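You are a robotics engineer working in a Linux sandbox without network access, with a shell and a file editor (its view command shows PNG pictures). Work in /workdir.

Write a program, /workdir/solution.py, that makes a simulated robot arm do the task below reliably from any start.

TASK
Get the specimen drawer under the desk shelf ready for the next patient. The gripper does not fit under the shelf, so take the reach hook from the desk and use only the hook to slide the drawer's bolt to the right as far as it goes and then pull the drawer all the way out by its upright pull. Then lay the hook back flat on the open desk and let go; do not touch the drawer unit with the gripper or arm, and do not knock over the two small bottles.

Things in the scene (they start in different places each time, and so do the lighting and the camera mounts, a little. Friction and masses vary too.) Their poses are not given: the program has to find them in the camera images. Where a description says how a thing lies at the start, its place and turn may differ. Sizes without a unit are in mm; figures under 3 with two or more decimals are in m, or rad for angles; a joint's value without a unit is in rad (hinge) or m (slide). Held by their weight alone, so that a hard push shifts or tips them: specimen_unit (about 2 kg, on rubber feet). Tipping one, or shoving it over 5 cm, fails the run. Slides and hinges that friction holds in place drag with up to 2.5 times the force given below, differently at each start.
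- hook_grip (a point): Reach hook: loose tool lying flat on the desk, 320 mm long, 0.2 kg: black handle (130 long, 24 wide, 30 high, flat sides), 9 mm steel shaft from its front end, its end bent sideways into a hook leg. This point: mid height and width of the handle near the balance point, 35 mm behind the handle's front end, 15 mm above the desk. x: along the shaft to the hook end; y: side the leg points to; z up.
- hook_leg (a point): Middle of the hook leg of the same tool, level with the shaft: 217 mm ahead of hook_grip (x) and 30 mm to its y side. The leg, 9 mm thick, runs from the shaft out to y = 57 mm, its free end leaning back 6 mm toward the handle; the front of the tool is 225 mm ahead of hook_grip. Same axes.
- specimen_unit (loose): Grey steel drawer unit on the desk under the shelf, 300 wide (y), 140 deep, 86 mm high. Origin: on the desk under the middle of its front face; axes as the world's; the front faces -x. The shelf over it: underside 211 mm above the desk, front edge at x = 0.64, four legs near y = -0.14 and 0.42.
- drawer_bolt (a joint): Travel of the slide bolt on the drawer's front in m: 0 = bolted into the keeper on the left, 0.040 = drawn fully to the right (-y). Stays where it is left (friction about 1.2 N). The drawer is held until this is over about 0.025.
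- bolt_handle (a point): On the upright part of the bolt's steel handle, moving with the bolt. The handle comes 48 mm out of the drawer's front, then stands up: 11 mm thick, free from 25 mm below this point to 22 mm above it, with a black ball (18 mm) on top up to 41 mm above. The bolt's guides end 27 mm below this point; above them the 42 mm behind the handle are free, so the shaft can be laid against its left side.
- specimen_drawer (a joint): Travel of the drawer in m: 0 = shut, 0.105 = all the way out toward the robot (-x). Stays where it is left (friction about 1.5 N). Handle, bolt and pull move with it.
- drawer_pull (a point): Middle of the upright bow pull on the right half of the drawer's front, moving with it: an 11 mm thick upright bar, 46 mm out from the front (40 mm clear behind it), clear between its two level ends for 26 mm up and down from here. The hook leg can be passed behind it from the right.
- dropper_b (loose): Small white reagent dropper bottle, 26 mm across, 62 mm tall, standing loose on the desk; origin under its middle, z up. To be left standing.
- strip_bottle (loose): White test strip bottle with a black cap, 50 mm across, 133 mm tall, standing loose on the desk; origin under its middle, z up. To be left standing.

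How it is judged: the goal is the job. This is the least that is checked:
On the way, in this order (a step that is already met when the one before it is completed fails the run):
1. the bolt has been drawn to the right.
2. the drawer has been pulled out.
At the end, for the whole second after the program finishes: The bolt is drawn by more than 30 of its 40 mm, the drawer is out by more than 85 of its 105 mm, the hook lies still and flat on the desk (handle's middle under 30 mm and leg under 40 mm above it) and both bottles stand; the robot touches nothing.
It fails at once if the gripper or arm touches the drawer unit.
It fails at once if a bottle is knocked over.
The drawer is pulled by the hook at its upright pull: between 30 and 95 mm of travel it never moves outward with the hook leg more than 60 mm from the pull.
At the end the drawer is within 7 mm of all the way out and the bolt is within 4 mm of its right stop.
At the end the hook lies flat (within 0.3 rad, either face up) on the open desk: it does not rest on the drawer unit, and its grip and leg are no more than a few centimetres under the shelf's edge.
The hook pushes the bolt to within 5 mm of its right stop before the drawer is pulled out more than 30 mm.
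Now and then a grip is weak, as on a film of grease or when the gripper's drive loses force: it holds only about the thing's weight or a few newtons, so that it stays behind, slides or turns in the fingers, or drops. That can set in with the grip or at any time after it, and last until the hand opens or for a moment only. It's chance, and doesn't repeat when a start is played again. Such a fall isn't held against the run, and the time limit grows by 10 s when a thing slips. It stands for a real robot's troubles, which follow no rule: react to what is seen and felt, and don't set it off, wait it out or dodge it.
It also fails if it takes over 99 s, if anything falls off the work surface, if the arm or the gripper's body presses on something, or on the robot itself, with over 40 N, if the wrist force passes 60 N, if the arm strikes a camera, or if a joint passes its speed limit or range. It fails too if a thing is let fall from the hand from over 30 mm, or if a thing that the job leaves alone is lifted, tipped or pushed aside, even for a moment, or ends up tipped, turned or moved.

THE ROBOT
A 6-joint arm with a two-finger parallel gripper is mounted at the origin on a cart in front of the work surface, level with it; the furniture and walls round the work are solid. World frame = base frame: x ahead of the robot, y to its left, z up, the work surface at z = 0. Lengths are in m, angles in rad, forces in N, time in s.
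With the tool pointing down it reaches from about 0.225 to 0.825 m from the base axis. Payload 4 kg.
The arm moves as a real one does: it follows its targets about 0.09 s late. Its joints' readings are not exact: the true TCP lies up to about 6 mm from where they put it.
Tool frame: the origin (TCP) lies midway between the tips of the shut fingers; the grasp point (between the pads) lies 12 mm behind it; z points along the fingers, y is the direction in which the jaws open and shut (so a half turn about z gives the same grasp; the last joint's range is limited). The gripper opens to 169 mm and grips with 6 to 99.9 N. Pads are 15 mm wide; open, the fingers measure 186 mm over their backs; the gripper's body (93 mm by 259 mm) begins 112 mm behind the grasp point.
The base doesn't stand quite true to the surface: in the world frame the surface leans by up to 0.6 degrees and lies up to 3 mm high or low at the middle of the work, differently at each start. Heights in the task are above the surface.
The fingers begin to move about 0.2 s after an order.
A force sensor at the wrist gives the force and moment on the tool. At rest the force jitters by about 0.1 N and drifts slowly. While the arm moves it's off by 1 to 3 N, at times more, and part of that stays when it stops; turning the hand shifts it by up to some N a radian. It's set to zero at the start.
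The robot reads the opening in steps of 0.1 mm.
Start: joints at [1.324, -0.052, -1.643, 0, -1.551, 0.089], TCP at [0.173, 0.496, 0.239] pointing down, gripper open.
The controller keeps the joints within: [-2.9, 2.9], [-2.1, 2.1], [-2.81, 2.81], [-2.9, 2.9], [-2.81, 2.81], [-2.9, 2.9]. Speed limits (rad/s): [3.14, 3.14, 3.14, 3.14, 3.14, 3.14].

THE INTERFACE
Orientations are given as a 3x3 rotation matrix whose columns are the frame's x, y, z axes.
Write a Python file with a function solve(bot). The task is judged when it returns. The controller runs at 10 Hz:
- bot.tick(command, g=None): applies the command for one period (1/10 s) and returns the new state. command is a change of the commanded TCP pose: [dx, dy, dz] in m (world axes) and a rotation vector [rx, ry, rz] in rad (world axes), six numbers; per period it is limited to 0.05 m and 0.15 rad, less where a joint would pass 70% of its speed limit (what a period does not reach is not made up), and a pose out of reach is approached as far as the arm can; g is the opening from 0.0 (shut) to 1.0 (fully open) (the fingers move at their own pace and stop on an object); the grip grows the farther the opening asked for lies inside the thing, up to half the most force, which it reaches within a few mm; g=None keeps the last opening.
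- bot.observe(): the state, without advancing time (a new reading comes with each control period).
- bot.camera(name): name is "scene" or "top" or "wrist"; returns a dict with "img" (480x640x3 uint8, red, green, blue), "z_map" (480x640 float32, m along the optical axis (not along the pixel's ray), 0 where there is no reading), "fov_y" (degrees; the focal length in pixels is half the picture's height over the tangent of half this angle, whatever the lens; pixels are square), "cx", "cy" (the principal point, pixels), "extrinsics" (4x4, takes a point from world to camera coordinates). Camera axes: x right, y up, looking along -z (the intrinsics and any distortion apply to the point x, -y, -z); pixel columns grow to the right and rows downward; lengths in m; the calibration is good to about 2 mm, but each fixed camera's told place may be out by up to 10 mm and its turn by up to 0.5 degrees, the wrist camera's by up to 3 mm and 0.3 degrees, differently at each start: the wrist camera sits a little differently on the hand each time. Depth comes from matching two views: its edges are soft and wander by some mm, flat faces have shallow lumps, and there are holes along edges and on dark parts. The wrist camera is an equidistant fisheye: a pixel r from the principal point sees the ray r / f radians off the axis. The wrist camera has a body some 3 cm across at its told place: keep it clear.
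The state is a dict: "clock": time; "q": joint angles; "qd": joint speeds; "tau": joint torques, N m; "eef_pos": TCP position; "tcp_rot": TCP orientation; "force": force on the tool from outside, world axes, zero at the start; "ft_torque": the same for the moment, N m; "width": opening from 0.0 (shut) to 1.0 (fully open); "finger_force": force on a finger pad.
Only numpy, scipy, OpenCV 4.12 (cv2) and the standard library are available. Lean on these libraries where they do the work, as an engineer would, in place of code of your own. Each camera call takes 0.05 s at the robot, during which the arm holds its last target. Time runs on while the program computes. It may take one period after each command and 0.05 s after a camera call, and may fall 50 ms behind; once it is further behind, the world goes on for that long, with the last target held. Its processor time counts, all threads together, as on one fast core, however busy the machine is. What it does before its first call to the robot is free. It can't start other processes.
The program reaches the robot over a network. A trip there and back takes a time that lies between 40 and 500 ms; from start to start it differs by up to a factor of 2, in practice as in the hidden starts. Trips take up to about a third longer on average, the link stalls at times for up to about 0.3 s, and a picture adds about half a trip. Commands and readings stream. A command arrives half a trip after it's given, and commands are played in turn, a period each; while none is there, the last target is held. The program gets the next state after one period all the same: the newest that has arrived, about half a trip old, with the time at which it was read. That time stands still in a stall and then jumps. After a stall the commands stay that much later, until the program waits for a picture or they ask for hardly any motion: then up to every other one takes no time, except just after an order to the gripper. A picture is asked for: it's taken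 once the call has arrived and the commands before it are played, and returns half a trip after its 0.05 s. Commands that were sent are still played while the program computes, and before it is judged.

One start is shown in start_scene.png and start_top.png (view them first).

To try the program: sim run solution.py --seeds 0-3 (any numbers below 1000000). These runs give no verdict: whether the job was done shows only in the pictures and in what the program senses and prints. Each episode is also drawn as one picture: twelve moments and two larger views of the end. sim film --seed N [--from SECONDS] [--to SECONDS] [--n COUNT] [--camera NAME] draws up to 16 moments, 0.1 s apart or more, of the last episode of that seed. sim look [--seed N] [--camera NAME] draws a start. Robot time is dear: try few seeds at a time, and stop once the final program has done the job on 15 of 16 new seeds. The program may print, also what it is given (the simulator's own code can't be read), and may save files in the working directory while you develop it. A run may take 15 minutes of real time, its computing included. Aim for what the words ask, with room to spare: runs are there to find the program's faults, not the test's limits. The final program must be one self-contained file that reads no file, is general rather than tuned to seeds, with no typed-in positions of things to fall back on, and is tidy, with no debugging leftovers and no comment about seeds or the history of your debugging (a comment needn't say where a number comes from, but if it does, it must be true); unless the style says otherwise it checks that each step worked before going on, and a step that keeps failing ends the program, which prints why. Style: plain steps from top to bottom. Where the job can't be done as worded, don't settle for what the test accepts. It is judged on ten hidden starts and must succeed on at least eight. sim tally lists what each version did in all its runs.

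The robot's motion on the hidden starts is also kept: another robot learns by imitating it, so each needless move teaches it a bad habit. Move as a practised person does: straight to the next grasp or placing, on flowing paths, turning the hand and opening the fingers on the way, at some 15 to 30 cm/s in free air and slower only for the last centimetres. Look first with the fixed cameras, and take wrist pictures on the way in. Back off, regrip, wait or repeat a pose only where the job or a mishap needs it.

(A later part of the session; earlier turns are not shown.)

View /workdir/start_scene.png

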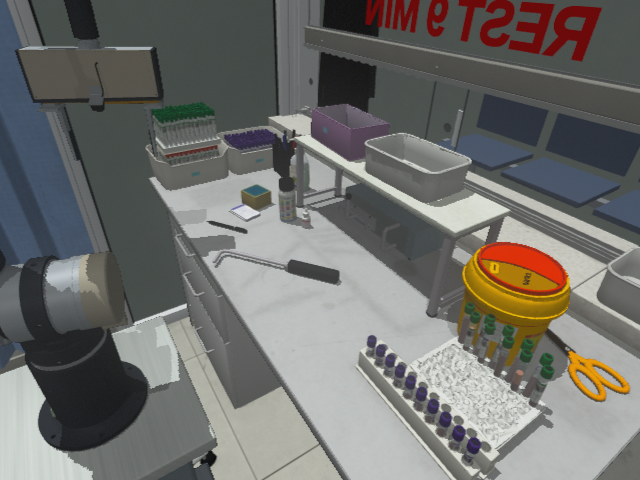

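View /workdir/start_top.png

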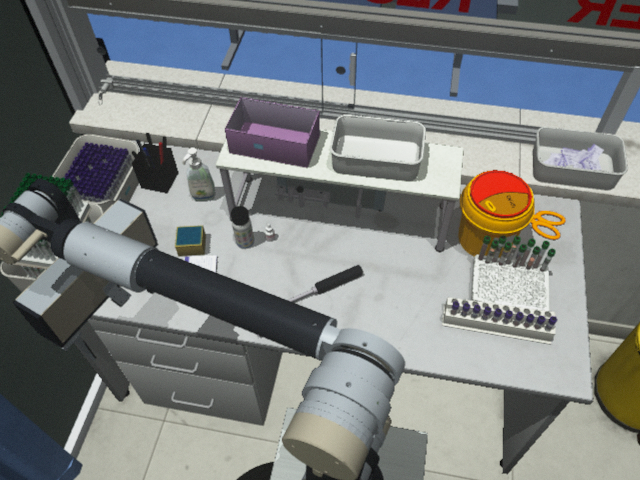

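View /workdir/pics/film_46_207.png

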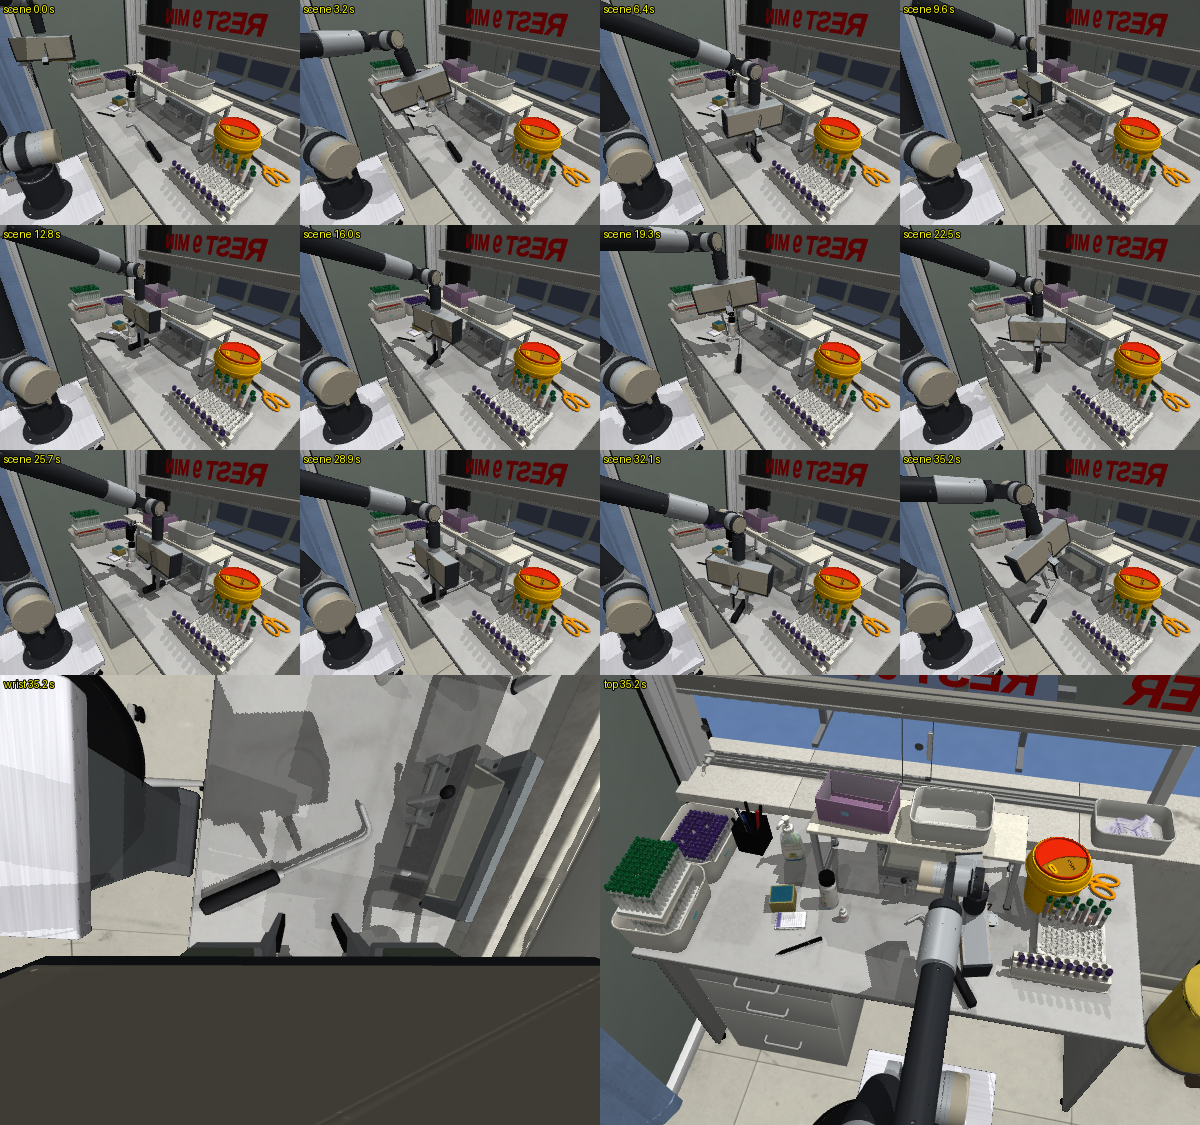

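```bash
cd /workdir && sim run dbg.py --seeds 207; cat tr.py
```

```text
seed 207: ran (27.27 s, 0.23 s of it while the program computed)
  peaks (forces smoothed over 0.04 s; joint_speed as a share of its limit): {'wrist_N': 8.28, 'joint_speed': 0.45}
  printed:
       in hand [ 0.0201  0.0017  0.0079  0.0101 -0.0002  0.0001] 0.0056 50
       in hand [ 0.0207  0.0028  0.0091 -0.0048 -0.0007  0.0001] 0.0026 50
    seen: bolt drawn 42 mm, drawer out 110 mm
    done
    data/r3836_7555.pkl
seed 207 drawn, picture: /workdir/pics/film_47_207.png
1 run
from dev import *
import sys, solution as S
np.set_printoptions(precision=3,suppress=True,linewidth=220)
rec=pickle.load(open(sys.argv[1],'rb')); t0,t1=map(float,sys.argv[2:4]); k=int(sys.argv[4]) if len(sys.argv)>4 else 1
for i,r in enumerate(rec):
    s=r[4]
    if t0<=s['clock']<=t1 and (i%k==0 or r[0]=='c'):
        e=(S.Rotation.from_matrix(s['tcp_rot'])*S.HAND_TO_TCP).as_euler('ZYX')
        print('%.2f'%s['clock'],r[1][-28:].ljust(28),(s['eef_pos']*1000).round(1),e.round(2),s['force'].round(1),s['ft_torque'].round(2),round(s['width']*169,1),round(s['finger_force']), 'v%.0f'%(1e4*np.linalg.norm(r[2][:3])) if r[0]=='t' else 'PIC')
```

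```bash
cd /workdir && python3 tr.py data/r3836_7555.pkl 8.5 14.5; echo; python3 tr.py data/r3836_7555.pkl 16.5 22.5 2
```

```text
8.53 bolt/drive_to_stop/move/tick [438.8 224.9  66.2] [ 0.01 -0.    0.  ] [-0.5 -0.1 -2.9] [-0.01  0.    0.01] 23.6 50 v7
8.62 bolt/drive_to_stop/move/tick [438.9 225.   66.3] [ 0.01 -0.    0.  ] [-0.5 -0.4 -2.8] [-0.02 -0.02  0.  ] 23.6 50 v33
8.74 bolt/drive_to_stop/move/tick [439.  225.1  66.3] [ 0.01 -0.    0.  ] [-0.6 -0.4 -2.9] [-0.03 -0.    0.01] 23.6 50 v72
8.83 bolt/drive_to_stop/move/tick [439.3 225.3  66.3] [ 0.01 -0.    0.  ] [-0.3 -0.3 -3. ] [-0.01 -0.02  0.01] 23.6 50 v98
8.94 bolt/drive_to_stop/move/tick [440.3 224.5  66.4] [ 0.01  0.   -0.  ] [-2.1 -1.1 -2.7] [-0.12  0.22  0.01] 23.6 50 v105
9.04 bolt/drive_to_stop/move/tick [445.6 224.4  66.5] [ 0.01  0.   -0.  ] [-0.8 -0.2 -2.5] [-0.02  0.05  0.01] 23.6 50 v105
9.14 bolt/drive_to_stop/move/tick [454.6 224.4  66.6] [ 0.01  0.   -0.  ] [-0.4 -0.3 -2.7] [-0.01  0.01  0.  ] 23.6 50 v103
9.24 bolt/drive_to_stop/move/tick [465.3 224.5  66.7] [0.01 0.   0.  ] [-0.6 -0.1 -2.5] [-0.04  0.    0.  ] 23.6 50 v87
9.31 bolt/drive_to_stop/move/tick [472.4 224.4  66.8] [ 0. -0.  0.] [-0.6 -0.7 -2.7] [-0.04 -0.02  0.01] 23.6 50 v58
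9.42 bolt/drive_to_stop/move/tick [481.7 224.   66.8] [0. 0. 0.] [-0.4 -0.6 -2.9] [-0.01 -0.01 -0.01] 23.6 50 v46
9.53 bolt/drive_to_stop/move/tick [494.  224.9  67. ] [ 0. -0.  0.] [-0.7  0.7 -2.5] [0.05 0.02 0.  ] 23.6 50 v49
9.61 bolt/drive_to_stop/move/tick [500.5 224.1  67.1] [ 0. -0.  0.] [ 0.7  0.1 -2.4] [ 0.03 -0.12 -0.01] 23.6 50 v50
9.71 bolt/drive_to_stop/move/tick [505.2 221.1  67.1] [ 0. -0.  0.] [ 0.8  0.2 -3.8] [ 0.02 -0.11  0.03] 23.6 50 v50
9.85 bolt/drive_to_stop/move/tick [507.5 215.2  67.1] [-0. -0.  0.] [-0.1  0.  -2.8] [-0.04 -0.01  0.  ] 23.6 50 v50
9.94 bolt/drive_to_stop/move/tick [508.6 211.6  67.7] [ 0. -0.  0.] [-0.   0.5 -2.5] [-0.   -0.06  0.01] 23.6 50 v50
10.03 bolt/drive_to_stop/move/tick [508.3 207.5  67.7] [ 0.01 -0.    0.  ] [-0.1 -0.3 -2.9] [ 0.   -0.01  0.32] 23.6 50 v49
10.10 bolt/drive_to_stop/move/tick [507.9 204.2  67.6] [ 0.01 -0.    0.  ] [ 0.1  3.2 -2.3] [ 0.72 -0.11  0.56] 23.6 50 v42
10.18 bolt/drive_to_stop/move/tick [507.6 200.4  67.6] [ 0.01 -0.    0.  ] [-0.3  2.8 -2.6] [ 0.66 -0.14  0.57] 23.6 50 v27
10.34 bolt/drive_to_stop/move/tick [507.1 191.7  67.4] [0. 0. 0.] [ 0.2  2.4 -2.6] [ 0.67 -0.16  0.58] 23.6 50 v12
10.43 bolt/drive_to_stop/move/tick [507.  187.   67.4] [0. 0. 0.] [ 0.3  2.4 -2.3] [ 0.63 -0.18  0.57] 23.6 50 v6
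10.53 bolt/drive_to_stop/move/tick [506.9 182.8  67.3] [0. 0. 0.] [-0.3  1.7 -2.6] [ 0.59 -0.14  0.56] 23.6 50 v5
10.61 bolt/drive_to_stop/move/tick [507.  180.6  67.3] [0. 0. 0.] [-0.4  1.6 -2.3] [ 0.58 -0.12  0.54] 23.6 50 v5
10.73 bolt/drive_to_stop/move/tick [507.  178.8  67.2] [0. 0. 0.] [-0.4  2.3 -2.6] [ 0.6  -0.07  0.54] 23.6 50 v5
10.82 bolt/drive_to_stop/move/tick [507.  178.2  67.2] [0. 0. 0.] [-0.5  2.3 -2.5] [ 0.62 -0.05  0.55] 23.6 50 v5
10.91 bolt/drive_to_stop/move/tick [507.  177.8  67.2] [0. 0. 0.] [-0.5  2.5 -2.3] [ 0.61 -0.04  0.55] 23.6 50 v5
11.04 bolt/drive_to_stop/move/tick [507.  177.2  67.2] [0. 0. 0.] [-0.6  2.3 -2.5] [ 0.63 -0.03  0.53] 23.6 50 v5
11.12 bolt/drive_to_stop/move/tick [507.  176.7  67.1] [0. 0. 0.] [-0.7  2.4 -2.3] [0.61 0.03 0.54] 23.6 50 v5
11.24 bolt/drive_to_stop/move/tick [507.1 176.   67.1] [0. 0. 0.] [-0.7  2.2 -2.3] [0.63 0.02 0.54] 23.6 50 v5
11.33 bolt/drive_to_stop/move/tick [507.1 175.5  67.2] [0. 0. 0.] [-0.8  2.4 -2.4] [0.63 0.06 0.54] 23.6 50 v5
11.44 bolt/drive_to_stop/move/tick [507.1 175.   67.2] [0. 0. 0.] [-0.8  2.5 -2.3] [0.64 0.08 0.53] 23.6 50 v5
11.53 bolt/drive_to_stop/move/tick [507.2 174.5  67.2] [0. 0. 0.] [-0.7  2.5 -2.2] [0.63 0.08 0.54] 23.6 50 v5
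11.63 bolt/drive_to_stop/move/tick [507.2 174.   67.2] [0. 0. 0.] [-0.9  2.4 -2.2] [0.64 0.09 0.54] 23.6 50 v5
11.69 bolt/drive_to_stop/move/tick [507.2 173.7  67.2] [0. 0. 0.] [-0.9  2.6 -2.6] [0.63 0.1  0.54] 23.6 50 v5
11.77 bolt/drive_to_stop/move/tick [507.3 173.3  67.2] [0. 0. 0.] [-1.   2.4 -2.8] [0.62 0.09 0.54] 23.6 50 v5
11.92 bolt/drive_to_stop/move/tick [507.3 172.6  67.2] [0. 0. 0.] [-1.   2.5 -2.7] [0.64 0.11 0.54] 23.6 50 v5
12.03 bolt/drive_to_stop/move/tick [507.3 172.   67.2] [0. 0. 0.] [-0.9  2.5 -2.6] [0.63 0.08 0.54] 23.6 50 v5
12.14 bolt/drive_to_stop/move/tick [507.3 171.4  67.2] [0. 0. 0.] [-0.9  2.4 -2.4] [0.63 0.1  0.53] 23.6 50 v5
12.22 bolt/drive_to_stop/move/tick [507.4 171.1  67.2] [0. 0. 0.] [-0.8  2.5 -2.6] [0.66 0.12 0.57] 23.6 50 v5
12.29 bolt/drive_to_stop/move/tick [507.4 170.8  67.2] [0. 0. 0.] [-0.8  2.9 -2.6] [0.75 0.13 0.63] 23.6 50 v5
12.44 bolt/drive_to_stop/move/tick [507.4 170.2  67.2] [0. 0. 0.] [-1.1  3.5 -2.5] [0.93 0.18 0.79] 23.6 50 v5
12.53 bolt/drive_to_stop/move/tick [507.4 169.8  67.3] [ 0. -0.  0.] [-1.2  4.2 -2.5] [1.05 0.19 0.89] 23.6 50 v5
12.63 ll_drawer/carry_to/move/tick [507.4 169.4  67.3] [ 0. -0.  0.] [-1.2  4.8 -2.8] [1.2  0.21 1.01] 23.6 50 v5
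12.73 ll_drawer/carry_to/move/tick [507.4 169.   67.3] [ 0. -0.  0.] [-1.5  5.1 -2.8] [1.34 0.25 1.14] 23.6 51 v21
12.83 ll_drawer/carry_to/move/tick [507.4 168.6  67.3] [ 0. -0.  0.] [-1.8  5.5 -2.8] [1.46 0.26 1.23] 23.6 51 v43
12.94 ll_drawer/carry_to/move/tick [507.4 168.3  67.3] [ 0. -0.  0.] [-1.7  6.  -2.8] [1.51 0.28 1.28] 23.6 51 v79
13.02 ll_drawer/carry_to/move/tick [507.4 168.3  67.3] [ 0. -0.  0.] [-1.4  5.9 -2.6] [1.53 0.27 1.27] 23.6 51 v119
13.12 ll_drawer/carry_to/move/tick [507.3 169.5  67.3] [ 0. -0.  0.] [ 0.8  4.2 -3.4] [ 1.11 -0.16  1.01] 23.6 50 v138
13.24 ll_drawer/carry_to/move/tick [504.5 172.3  67.4] [-0. -0.  0.] [ 1.5  1.5 -2.6] [ 0.44 -0.23  0.41] 23.6 50 v130
13.32 ll_drawer/carry_to/move/tick [499.1 173.8  67.2] [-0.01 -0.   -0.  ] [ 0.9  0.8 -2.5] [ 0.08 -0.16  0.05] 23.6 50 v128
13.39 ll_drawer/carry_to/move/tick [491.1 174.7  67. ] [-0.01 -0.   -0.  ] [ 0.4 -0.1 -3.2] [-0.01 -0.08 -0.  ] 23.6 50 v186
13.49 ll_drawer/carry_to/move/tick [478.2 175.3  67.1] [-0. -0. -0.] [-0.8 -0.6 -3. ] [ 0.   -0.01 -0.  ] 23.6 50 v238
13.62 ll_drawer/carry_to/move/tick [462.  173.9  67.1] [-0. -0. -0.] [-1.3  2.6 -2. ] [0.28 0.14 0.01] 23.6 50 v250
13.73 ll_drawer/carry_to/move/tick [450.9 164.5  66.2] [-0. -0. -0.] [-0.8  1.9 -2.9] [0.26 0.14 0.  ] 23.6 50 v250
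13.83 ll_drawer/carry_to/move/tick [446.  147.   64.3] [ 0.  0. -0.] [-0.1  1.  -2.6] [0.16 0.07 0.  ] 23.6 50 v250
13.94 ll_drawer/carry_to/move/tick [444.2 122.   61.5] [ 0.  0. -0.] [-0.9 -0.1 -3.4] [0.01 0.02 0.01] 23.6 50 v250
14.03 ll_drawer/carry_to/move/tick [444.1  99.4  59. ] [-0.  0. -0.] [ 0.2  0.  -2.3] [-0.   -0.01  0.01] 23.6 50 v242
14.15 ll_drawer/carry_to/move/tick [444.3  70.4  55.8] [-0.  0. -0.] [-0.2  0.8 -3.2] [-0.01 -0.02  0.  ] 23.6 50 v192
14.22 ll_drawer/carry_to/move/tick [444.5  51.9  53.7] [-0.  0. -0.] [ 0.3  0.  -2.3] [-0.01 -0.03  0.01] 23.6 50 v104
14.33 ll_drawer/carry_to/move/tick [444.4  25.   50.8] [ 0.  0. -0.] [-0.  -0.6 -3.1] [-0.04 -0.    0.01] 23.6 50 v29
14.43 ll_drawer/carry_to/move/tick [444.3   2.9  48.5] [-0.  0. -0.] [-0.2 -0.5 -3.5] [-0.02  0.01  0.01] 23.6 50 v2

16.76 awer/drive_to_stop/move/tick [511.6   1.4  42.9] [0.02 0.   0.  ] [-0.2 -0.5 -3. ] [-0.04 -0.01  0.01] 23.6 50 v64
16.90 awer/drive_to_stop/move/tick [511.4   7.2  43. ] [0.01 0.   0.  ] [-0.1 -0.7 -2.8] [-0.04 -0.02  0.  ] 23.6 50 v70
17.15 awer/drive_to_stop/move/tick [506.7  21.5  43.5] [ 0.02 -0.    0.  ] [ 0.8 -0.1 -3. ] [-0.   -0.09  0.01] 23.6 50 v70
17.32 awer/drive_to_stop/move/tick [496.   22.4  43.3] [ 0.02 -0.    0.  ] [-0.2  0.1 -3.2] [-0.01 -0.03  0.01] 23.6 50 v70
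17.55 awer/drive_to_stop/move/tick [480.7  21.9  43.5] [ 0.02 -0.    0.  ] [ 3.4  0.5 -3.3] [ 0.11 -0.85  0.05] 23.6 50 v70
17.75 awer/drive_to_stop/move/tick [466.   21.6  43.3] [ 0.02 -0.    0.  ] [ 3.1  0.7 -3.1] [ 0.24 -0.9   0.17] 23.6 50 v70
17.95 awer/drive_to_stop/move/tick [451.7  21.5  43.3] [ 0.02 -0.    0.  ] [ 3.1  1.4 -2.8] [ 0.29 -0.95  0.23] 23.6 50 v70
18.07 awer/drive_to_stop/move/tick [442.9  21.4  43.2] [ 0.02 -0.    0.  ] [ 3.3  1.1 -2. ] [ 0.33 -0.98  0.26] 23.6 50 v65
18.32 awer/drive_to_stop/move/tick [425.2  21.2  43.1] [0.02 0.   0.  ] [ 3.3  0.9 -2.8] [ 0.31 -0.98  0.23] 23.6 50 v24
18.56 awer/drive_to_stop/move/tick [408.8  21.   43.1] [0.01 0.   0.  ] [ 3.2  0.9 -2.6] [ 0.3  -0.98  0.22] 23.6 50 v5
18.71 awer/drive_to_stop/move/tick [399.5  20.9  43.1] [0.01 0.   0.  ] [ 3.3  1.5 -2.7] [ 0.31 -0.93  0.22] 23.6 50 v5
18.95 awer/drive_to_stop/move/tick [393.2  20.9  43. ] [0.01 0.   0.  ] [ 3.   0.8 -2.6] [ 0.27 -0.9   0.18] 23.6 50 v5
19.14 awer/drive_to_stop/move/tick [392.2  20.9  43. ] [0.01 0.   0.  ] [ 3.   0.8 -2.8] [ 0.25 -0.93  0.18] 23.6 50 v5
19.32 awer/drive_to_stop/move/tick [391.3  20.9  42.9] [0.01 0.   0.  ] [ 3.3  0.9 -2.5] [ 0.25 -0.91  0.18] 23.6 50 v5
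19.52 awer/drive_to_stop/move/tick [390.3  20.9  43. ] [0.01 0.   0.  ] [ 3.5  0.6 -3. ] [ 0.24 -1.    0.19] 23.6 50 v5
19.75 awer/drive_to_stop/move/tick [389.9  20.9  43.3] [ 0.01 -0.    0.  ] [ 6.4  0.8 -3.6] [ 0.29 -1.57  0.16] 23.6 50 v5
19.94 lay_down/move/tick           [389.3  20.9  43.4] [ 0.02 -0.    0.  ] [ 6.8  0.9 -3.6] [ 0.3  -1.61  0.18] 23.6 50 v22
20.13 lay_down/move/tick           [388.6  21.   43.4] [ 0.02 -0.    0.  ] [ 6.7  1.3 -3.8] [ 0.33 -1.57  0.2 ] 23.6 50 v69
20.35 lay_down/move/tick           [388.2  21.   43.4] [ 0.02 -0.    0.  ] [ 6.6  1.3 -3.7] [ 0.34 -1.57  0.19] 23.6 50 v132
20.53 lay_down/move/tick           [388.4  19.9  41.6] [ 0.02  0.   -0.  ] [-0.1  0.8 -2.5] [ 0.1  -0.21  0.04] 23.6 50 v100
20.74 lay_down/move/tick           [395.    6.3  42. ] [ 0.02  0.01 -0.  ] [-0.9  0.1 -2.7] [ 0.08 -0.08  0.01] 23.6 50 v137
20.95 lay_down/move/tick           [396.4 -19.8  43.3] [0.01 0.   0.  ] [ 2.1 -1.9 -2.1] [-0.24 -0.23 -0.  ] 23.6 50 v59
21.12 lay_down/move/tick           [383.3 -30.2  43.7] [ 0.01 -0.   -0.  ] [-0.2 -0.8 -3.2] [-0.05 -0.03  0.01] 23.6 50 v46
21.32 lay_down/move/tick           [357.9 -31.8  43.6] [ 0.02  0.   -0.  ] [-0.4 -0.8 -2.6] [-0.03 -0.01  0.01] 23.6 50 v95
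21.51 lay_down/move/tick           [344.6 -31.7  42.2] [0.12 0.   0.  ] [-0.9  2.  -1.7] [0.29 0.03 0.  ] 23.6 50 v52
21.75 lay_down/move/tick           [349.8 -35.1  35.6] [0.39 0.01 0.  ] [-0.8  0.3 -2.4] [0.01 0.06 0.01] 23.6 50 v21
21.92 lay_down/move/tick           [363.1 -38.9  29.1] [0.55 0.   0.  ] [-1.2 -0.6 -2.2] [-0.02 -0.02  0.  ] 23.6 50 v14
22.15 lay_down/move/tick           [372.2 -42.4  20.6] [0.61 0.   0.  ] [-0.1 -0.2 -2.8] [ 0.   -0.01 -0.  ] 23.6 50 v6
22.32 lay_down/move/tick           [374.7 -42.4  18.4] [ 0.61 -0.   -0.  ] [-0.1 -0.3 -2.8] [-0.03 -0.01  0.  ] 23.6 50 v0
```

```bash
cd /workdir && sim run solution.py --seeds 208-211
```

```text
seed 208: ran (28.32 s, 0.26 s of it while the program computed)
  peaks (forces smoothed over 0.04 s; joint_speed as a share of its limit): {'wrist_N': 7.93, 'joint_speed': 0.47}
  printed:
    seen: bolt drawn 42 mm, drawer out 108 mm
    done
seed 209: ran (26.95 s, 0.24 s of it while the program computed)
  peaks (forces smoothed over 0.04 s; joint_speed as a share of its limit): {'wrist_N': 9.09, 'joint_speed': 0.45}
  printed:
    seen: bolt drawn 42 mm, drawer out 106 mm
    done
seed 210: ran (30.05 s, 0.3 s of it while the program computed)
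  peaks (forces smoothed over 0.04 s; joint_speed as a share of its limit): {'wrist_N': 7.56, 'joint_speed': 0.44}
  printed:
    mishap: the hook has slipped in the fingers
    seen: bolt drawn 40 mm, drawer out 107 mm
    done
seed 211: ran (26.67 s, 0.28 s of it while the program computed)
  peaks (forces smoothed over 0.04 s; joint_speed as a share of its limit): {'wrist_N': 8.59, 'joint_speed': 0.43}
  printed:
    seen: bolt drawn 41 mm, drawer out 107 mm
    done
seed 208 drawn, picture: /workdir/pics/film_51_208.png
seed 209 drawn, picture: /workdir/pics/film_51_209.png
seed 210 drawn, picture: /workdir/pics/film_51_210.png
seed 211 drawn, picture: /workdir/pics/film_51_211.png
4 run
```

View /workdir/pics/film_51_210.png

```bash
cd /workdir && sim run solution.py --seeds 212-215; sim tally | tail -4
```

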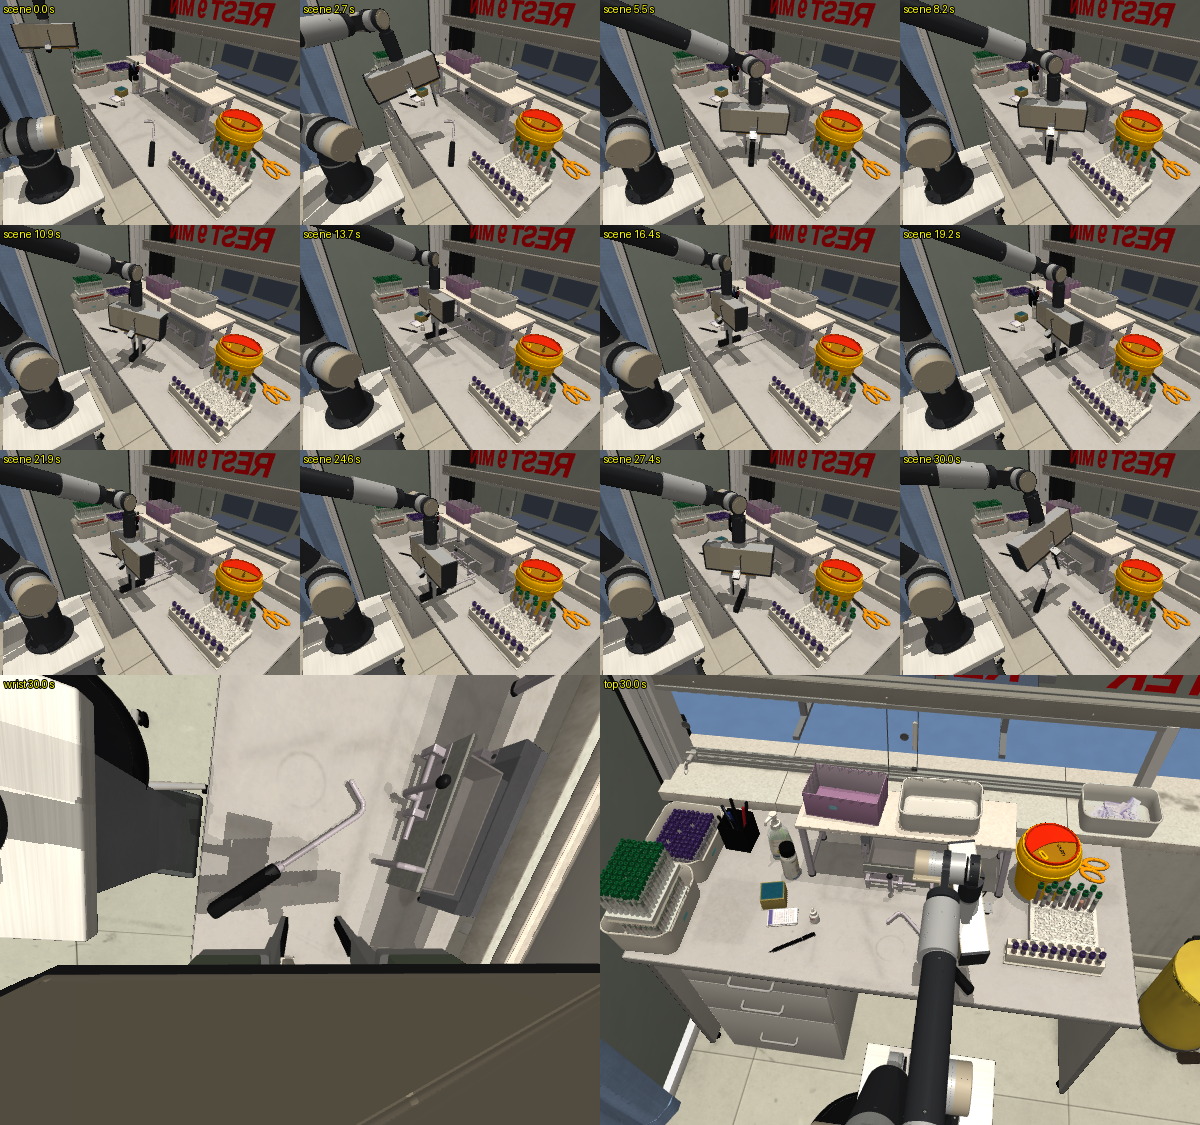

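```text
seed 212: ran (47.23 s, 0.42 s of it while the program computed)
  peaks (forces smoothed over 0.04 s; joint_speed as a share of its limit): {'wrist_N': 7.8, 'joint_speed': 0.49}
  printed:
    mishap: felt no stop
    seen: bolt drawn 39 mm, drawer out 106 mm
    done
seed 213: ran (26.07 s, 0.23 s of it while the program computed)
  peaks (forces smoothed over 0.04 s; joint_speed as a share of its limit): {'wrist_N': 8.99, 'joint_speed': 0.46}
  printed:
    seen: bolt drawn 42 mm, drawer out 107 mm
    done
seed 214: ran (8.07 s, 0.62 s of it while the program computed)
  peaks (forces smoothed over 0.04 s; joint_speed as a share of its limit): {'wrist_N': 2.38, 'joint_speed': 0.24}
  printed:
    stopping: cannot see the hook lying flat with its leg to the left
seed 215: ran (34.8 s, 0.33 s of it while the program computed)
  peaks (forces smoothed over 0.04 s; joint_speed as a share of its limit): {'wrist_N': 8.65, 'joint_speed': 0.7}
  printed:
    seen: bolt drawn 40 mm, drawer out 107 mm
    done
seed 212 drawn, picture: /workdir/pics/film_55_212.png
seed 213 drawn, picture: /workdir/pics/film_55_213.png
seed 214 drawn, picture: /workdir/pics/film_55_214.png
seed 215 drawn, picture: /workdir/pics/film_55_215.png
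4 run
version 11, dbg.py: 6 runs, on seeds 50,58,68,75,91,104; peak wrist force 9 N, highest fall 1 mm
version 12, dbg.py: 1 runs, on seeds 7; peak wrist force 7 N, highest fall 0 mm
version 13, dbg.py: 4 runs, on seeds 150-152,207; peak wrist force 9 N, highest fall 0 mm
version 14, solution.py as it stands: 16 runs, on seeds 200-215; peak wrist force 9 N, highest fall 3 mm
```

View /workdir/pics/film_55_214.png

View /workdir/pics/film_55_212.png

View /workdir/pics/film_55_215.png

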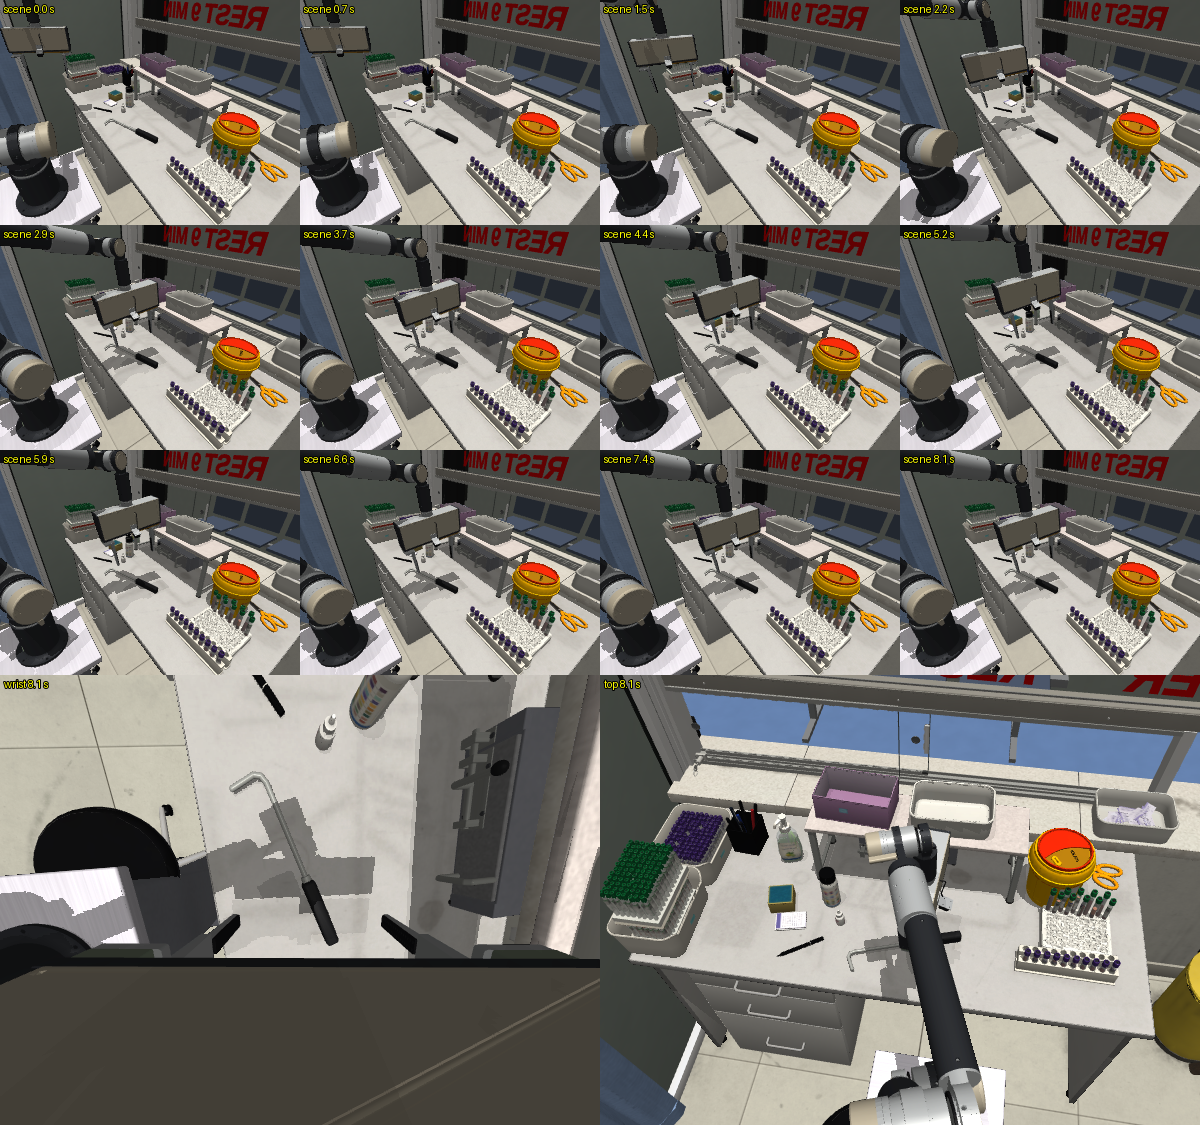

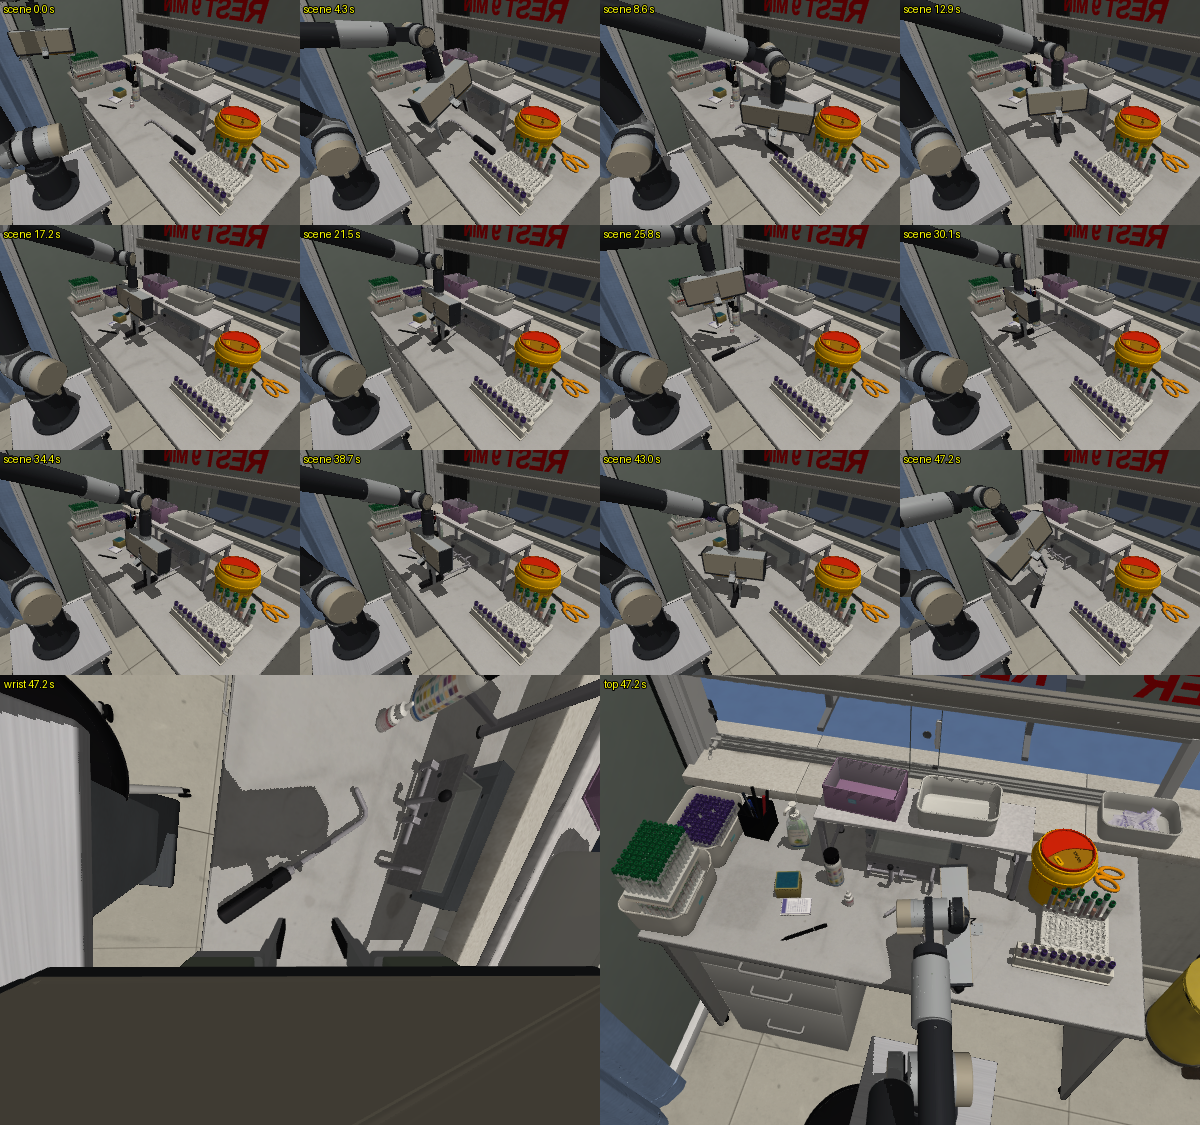

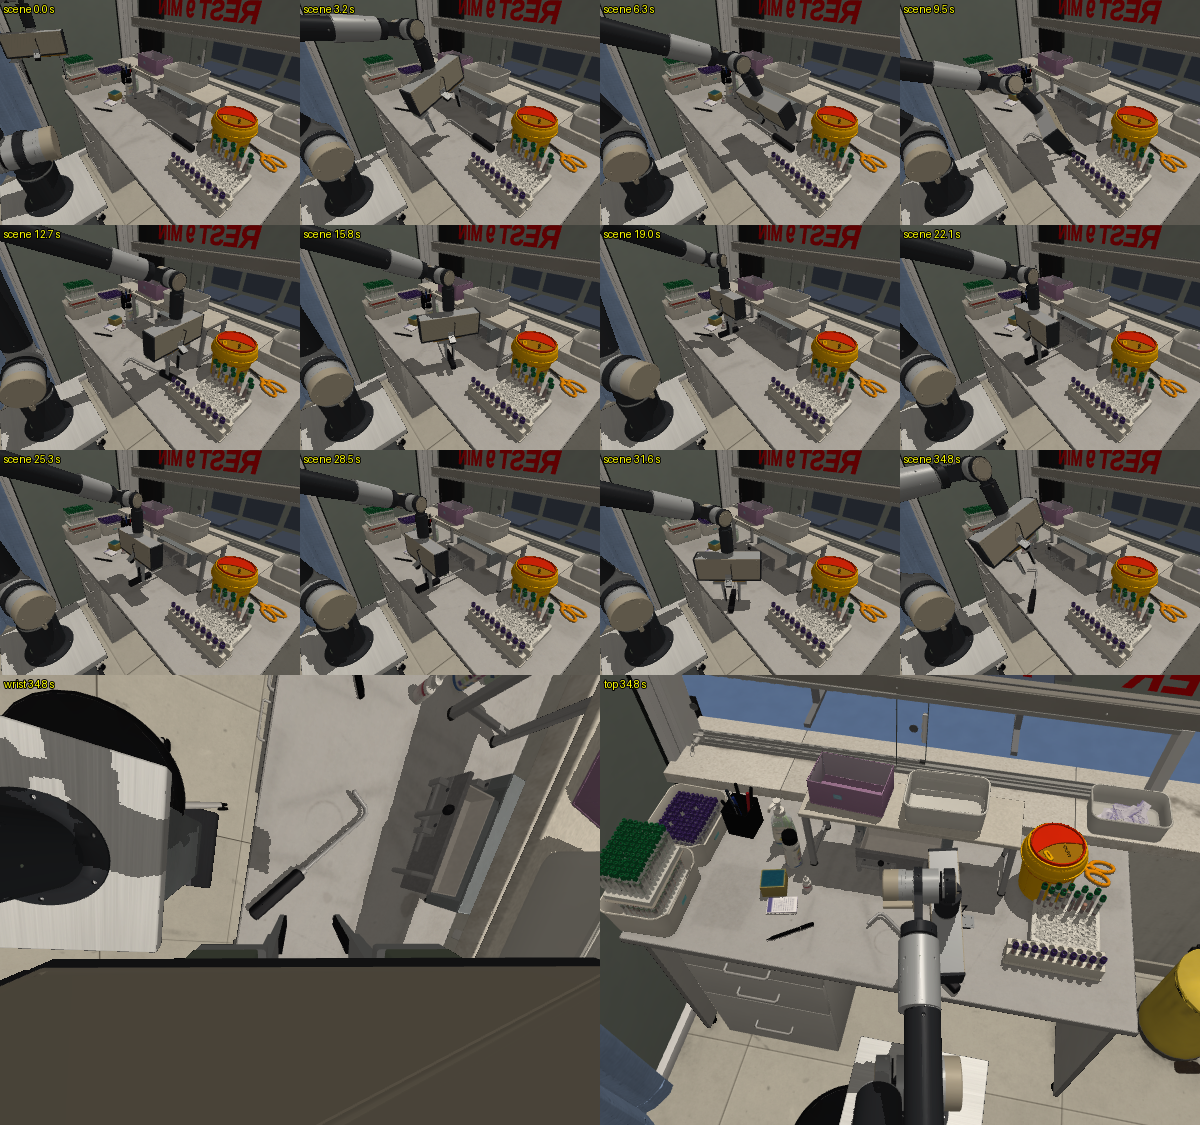

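```bash
cd /workdir && sim run dbg.py --seeds 212,214; cat dev.py
```

```text
seed 212: ran (40.63 s, 0.51 s of it while the program computed)
  peaks (forces smoothed over 0.04 s; joint_speed as a share of its limit): {'wrist_N': 19.97, 'joint_speed': 0.44}
  printed:
       in hand [ 0.0239 -0.0001  0.005   0.0083  0.0004  0.0001] 0.0029 5
    mishap: the grip has gone weak
       in hand [ 0.0128  0.0023  0.007   0.0008  0.0095 -0.0001] 0.0121 50
    mishap: the hook has slipped in the fingers
       in hand [ 0.025   0.0015  0.0104  0.0028 -0.0133  0.0001] 0.005 50
       in hand [ 0.0253  0.0017  0.0105  0.0111 -0.0123  0.0002] 0.0021 50
    seen: bolt drawn 41 mm, drawer out 104 mm
    done
    data/r4092_4954.pkl
seed 214: ran (8.29 s, 0.6 s of it while the program computed)
  peaks (forces smoothed over 0.04 s; joint_speed as a share of its limit): {'wrist_N': 2.4, 'joint_speed': 0.24}
  printed:
    stopping: cannot see the hook lying flat with its leg to the left
    data/r4093_7324.pkl
seed 212 drawn, picture: /workdir/pics/film_57_212.png
seed 214 drawn, picture: /workdir/pics/film_57_214.png
2 run
import numpy as np, cv2, pickle, glob
def cloud(c, fish=False):
    h,w=c['z_map'].shape; f=h/2/np.tan(np.radians(c['fov_y'])/2)
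    u,v=np.meshgrid(np.arange(w),np.arange(h)); x=(u-c['cx'])/f; y=(v-c['cy'])/f
    if fish:
        r=np.hypot(x,y)+1e-9; k=np.tan(r)/r; x=x*k; y=y*k
    z=c['z_map']; P=np.stack([x*z,-y*z,-z],-1); T=np.linalg.inv(c['extrinsics'])
    W=P@T[:3,:3].T+T[:3,3]; W[z<=0]=np.nan
    return W
def ortho(W,img,ax,lim,res,mask,order):
    P=W[mask]; C=img[mask]; o=np.argsort(order(P)); P=P[o];C=C[o]
    H=int((lim[1]-lim[0])/res); Wd=int((lim[3]-lim[2])/res)
    out=np.zeros((H,Wd,3),np.uint8); out[:]=(60,0,60)
    r=((lim[1]-P[:,ax[0]])/res).astype(int); c=((lim[3]-P[:,ax[1]])/res).astype(int)
    for a in (0,1):
      for b in (0,1):
        k=(r>=0)&(r<H-1)&(c>=0)&(c<Wd-1); out[r[k]+a,c[k]+b]=C[k]
    return out
def jet(a,lo,hi):
    o=cv2.applyColorMap(np.clip(np.nan_to_num((a-lo)/(hi-lo))*255,0,255).astype(np.uint8),cv2.COLORMAP_TURBO)[...,::-1].copy(); o[np.isnan(a)]=0; return o
def save(n,im): cv2.imwrite(n,np.ascontiguousarray(im[...,::-1]))
```

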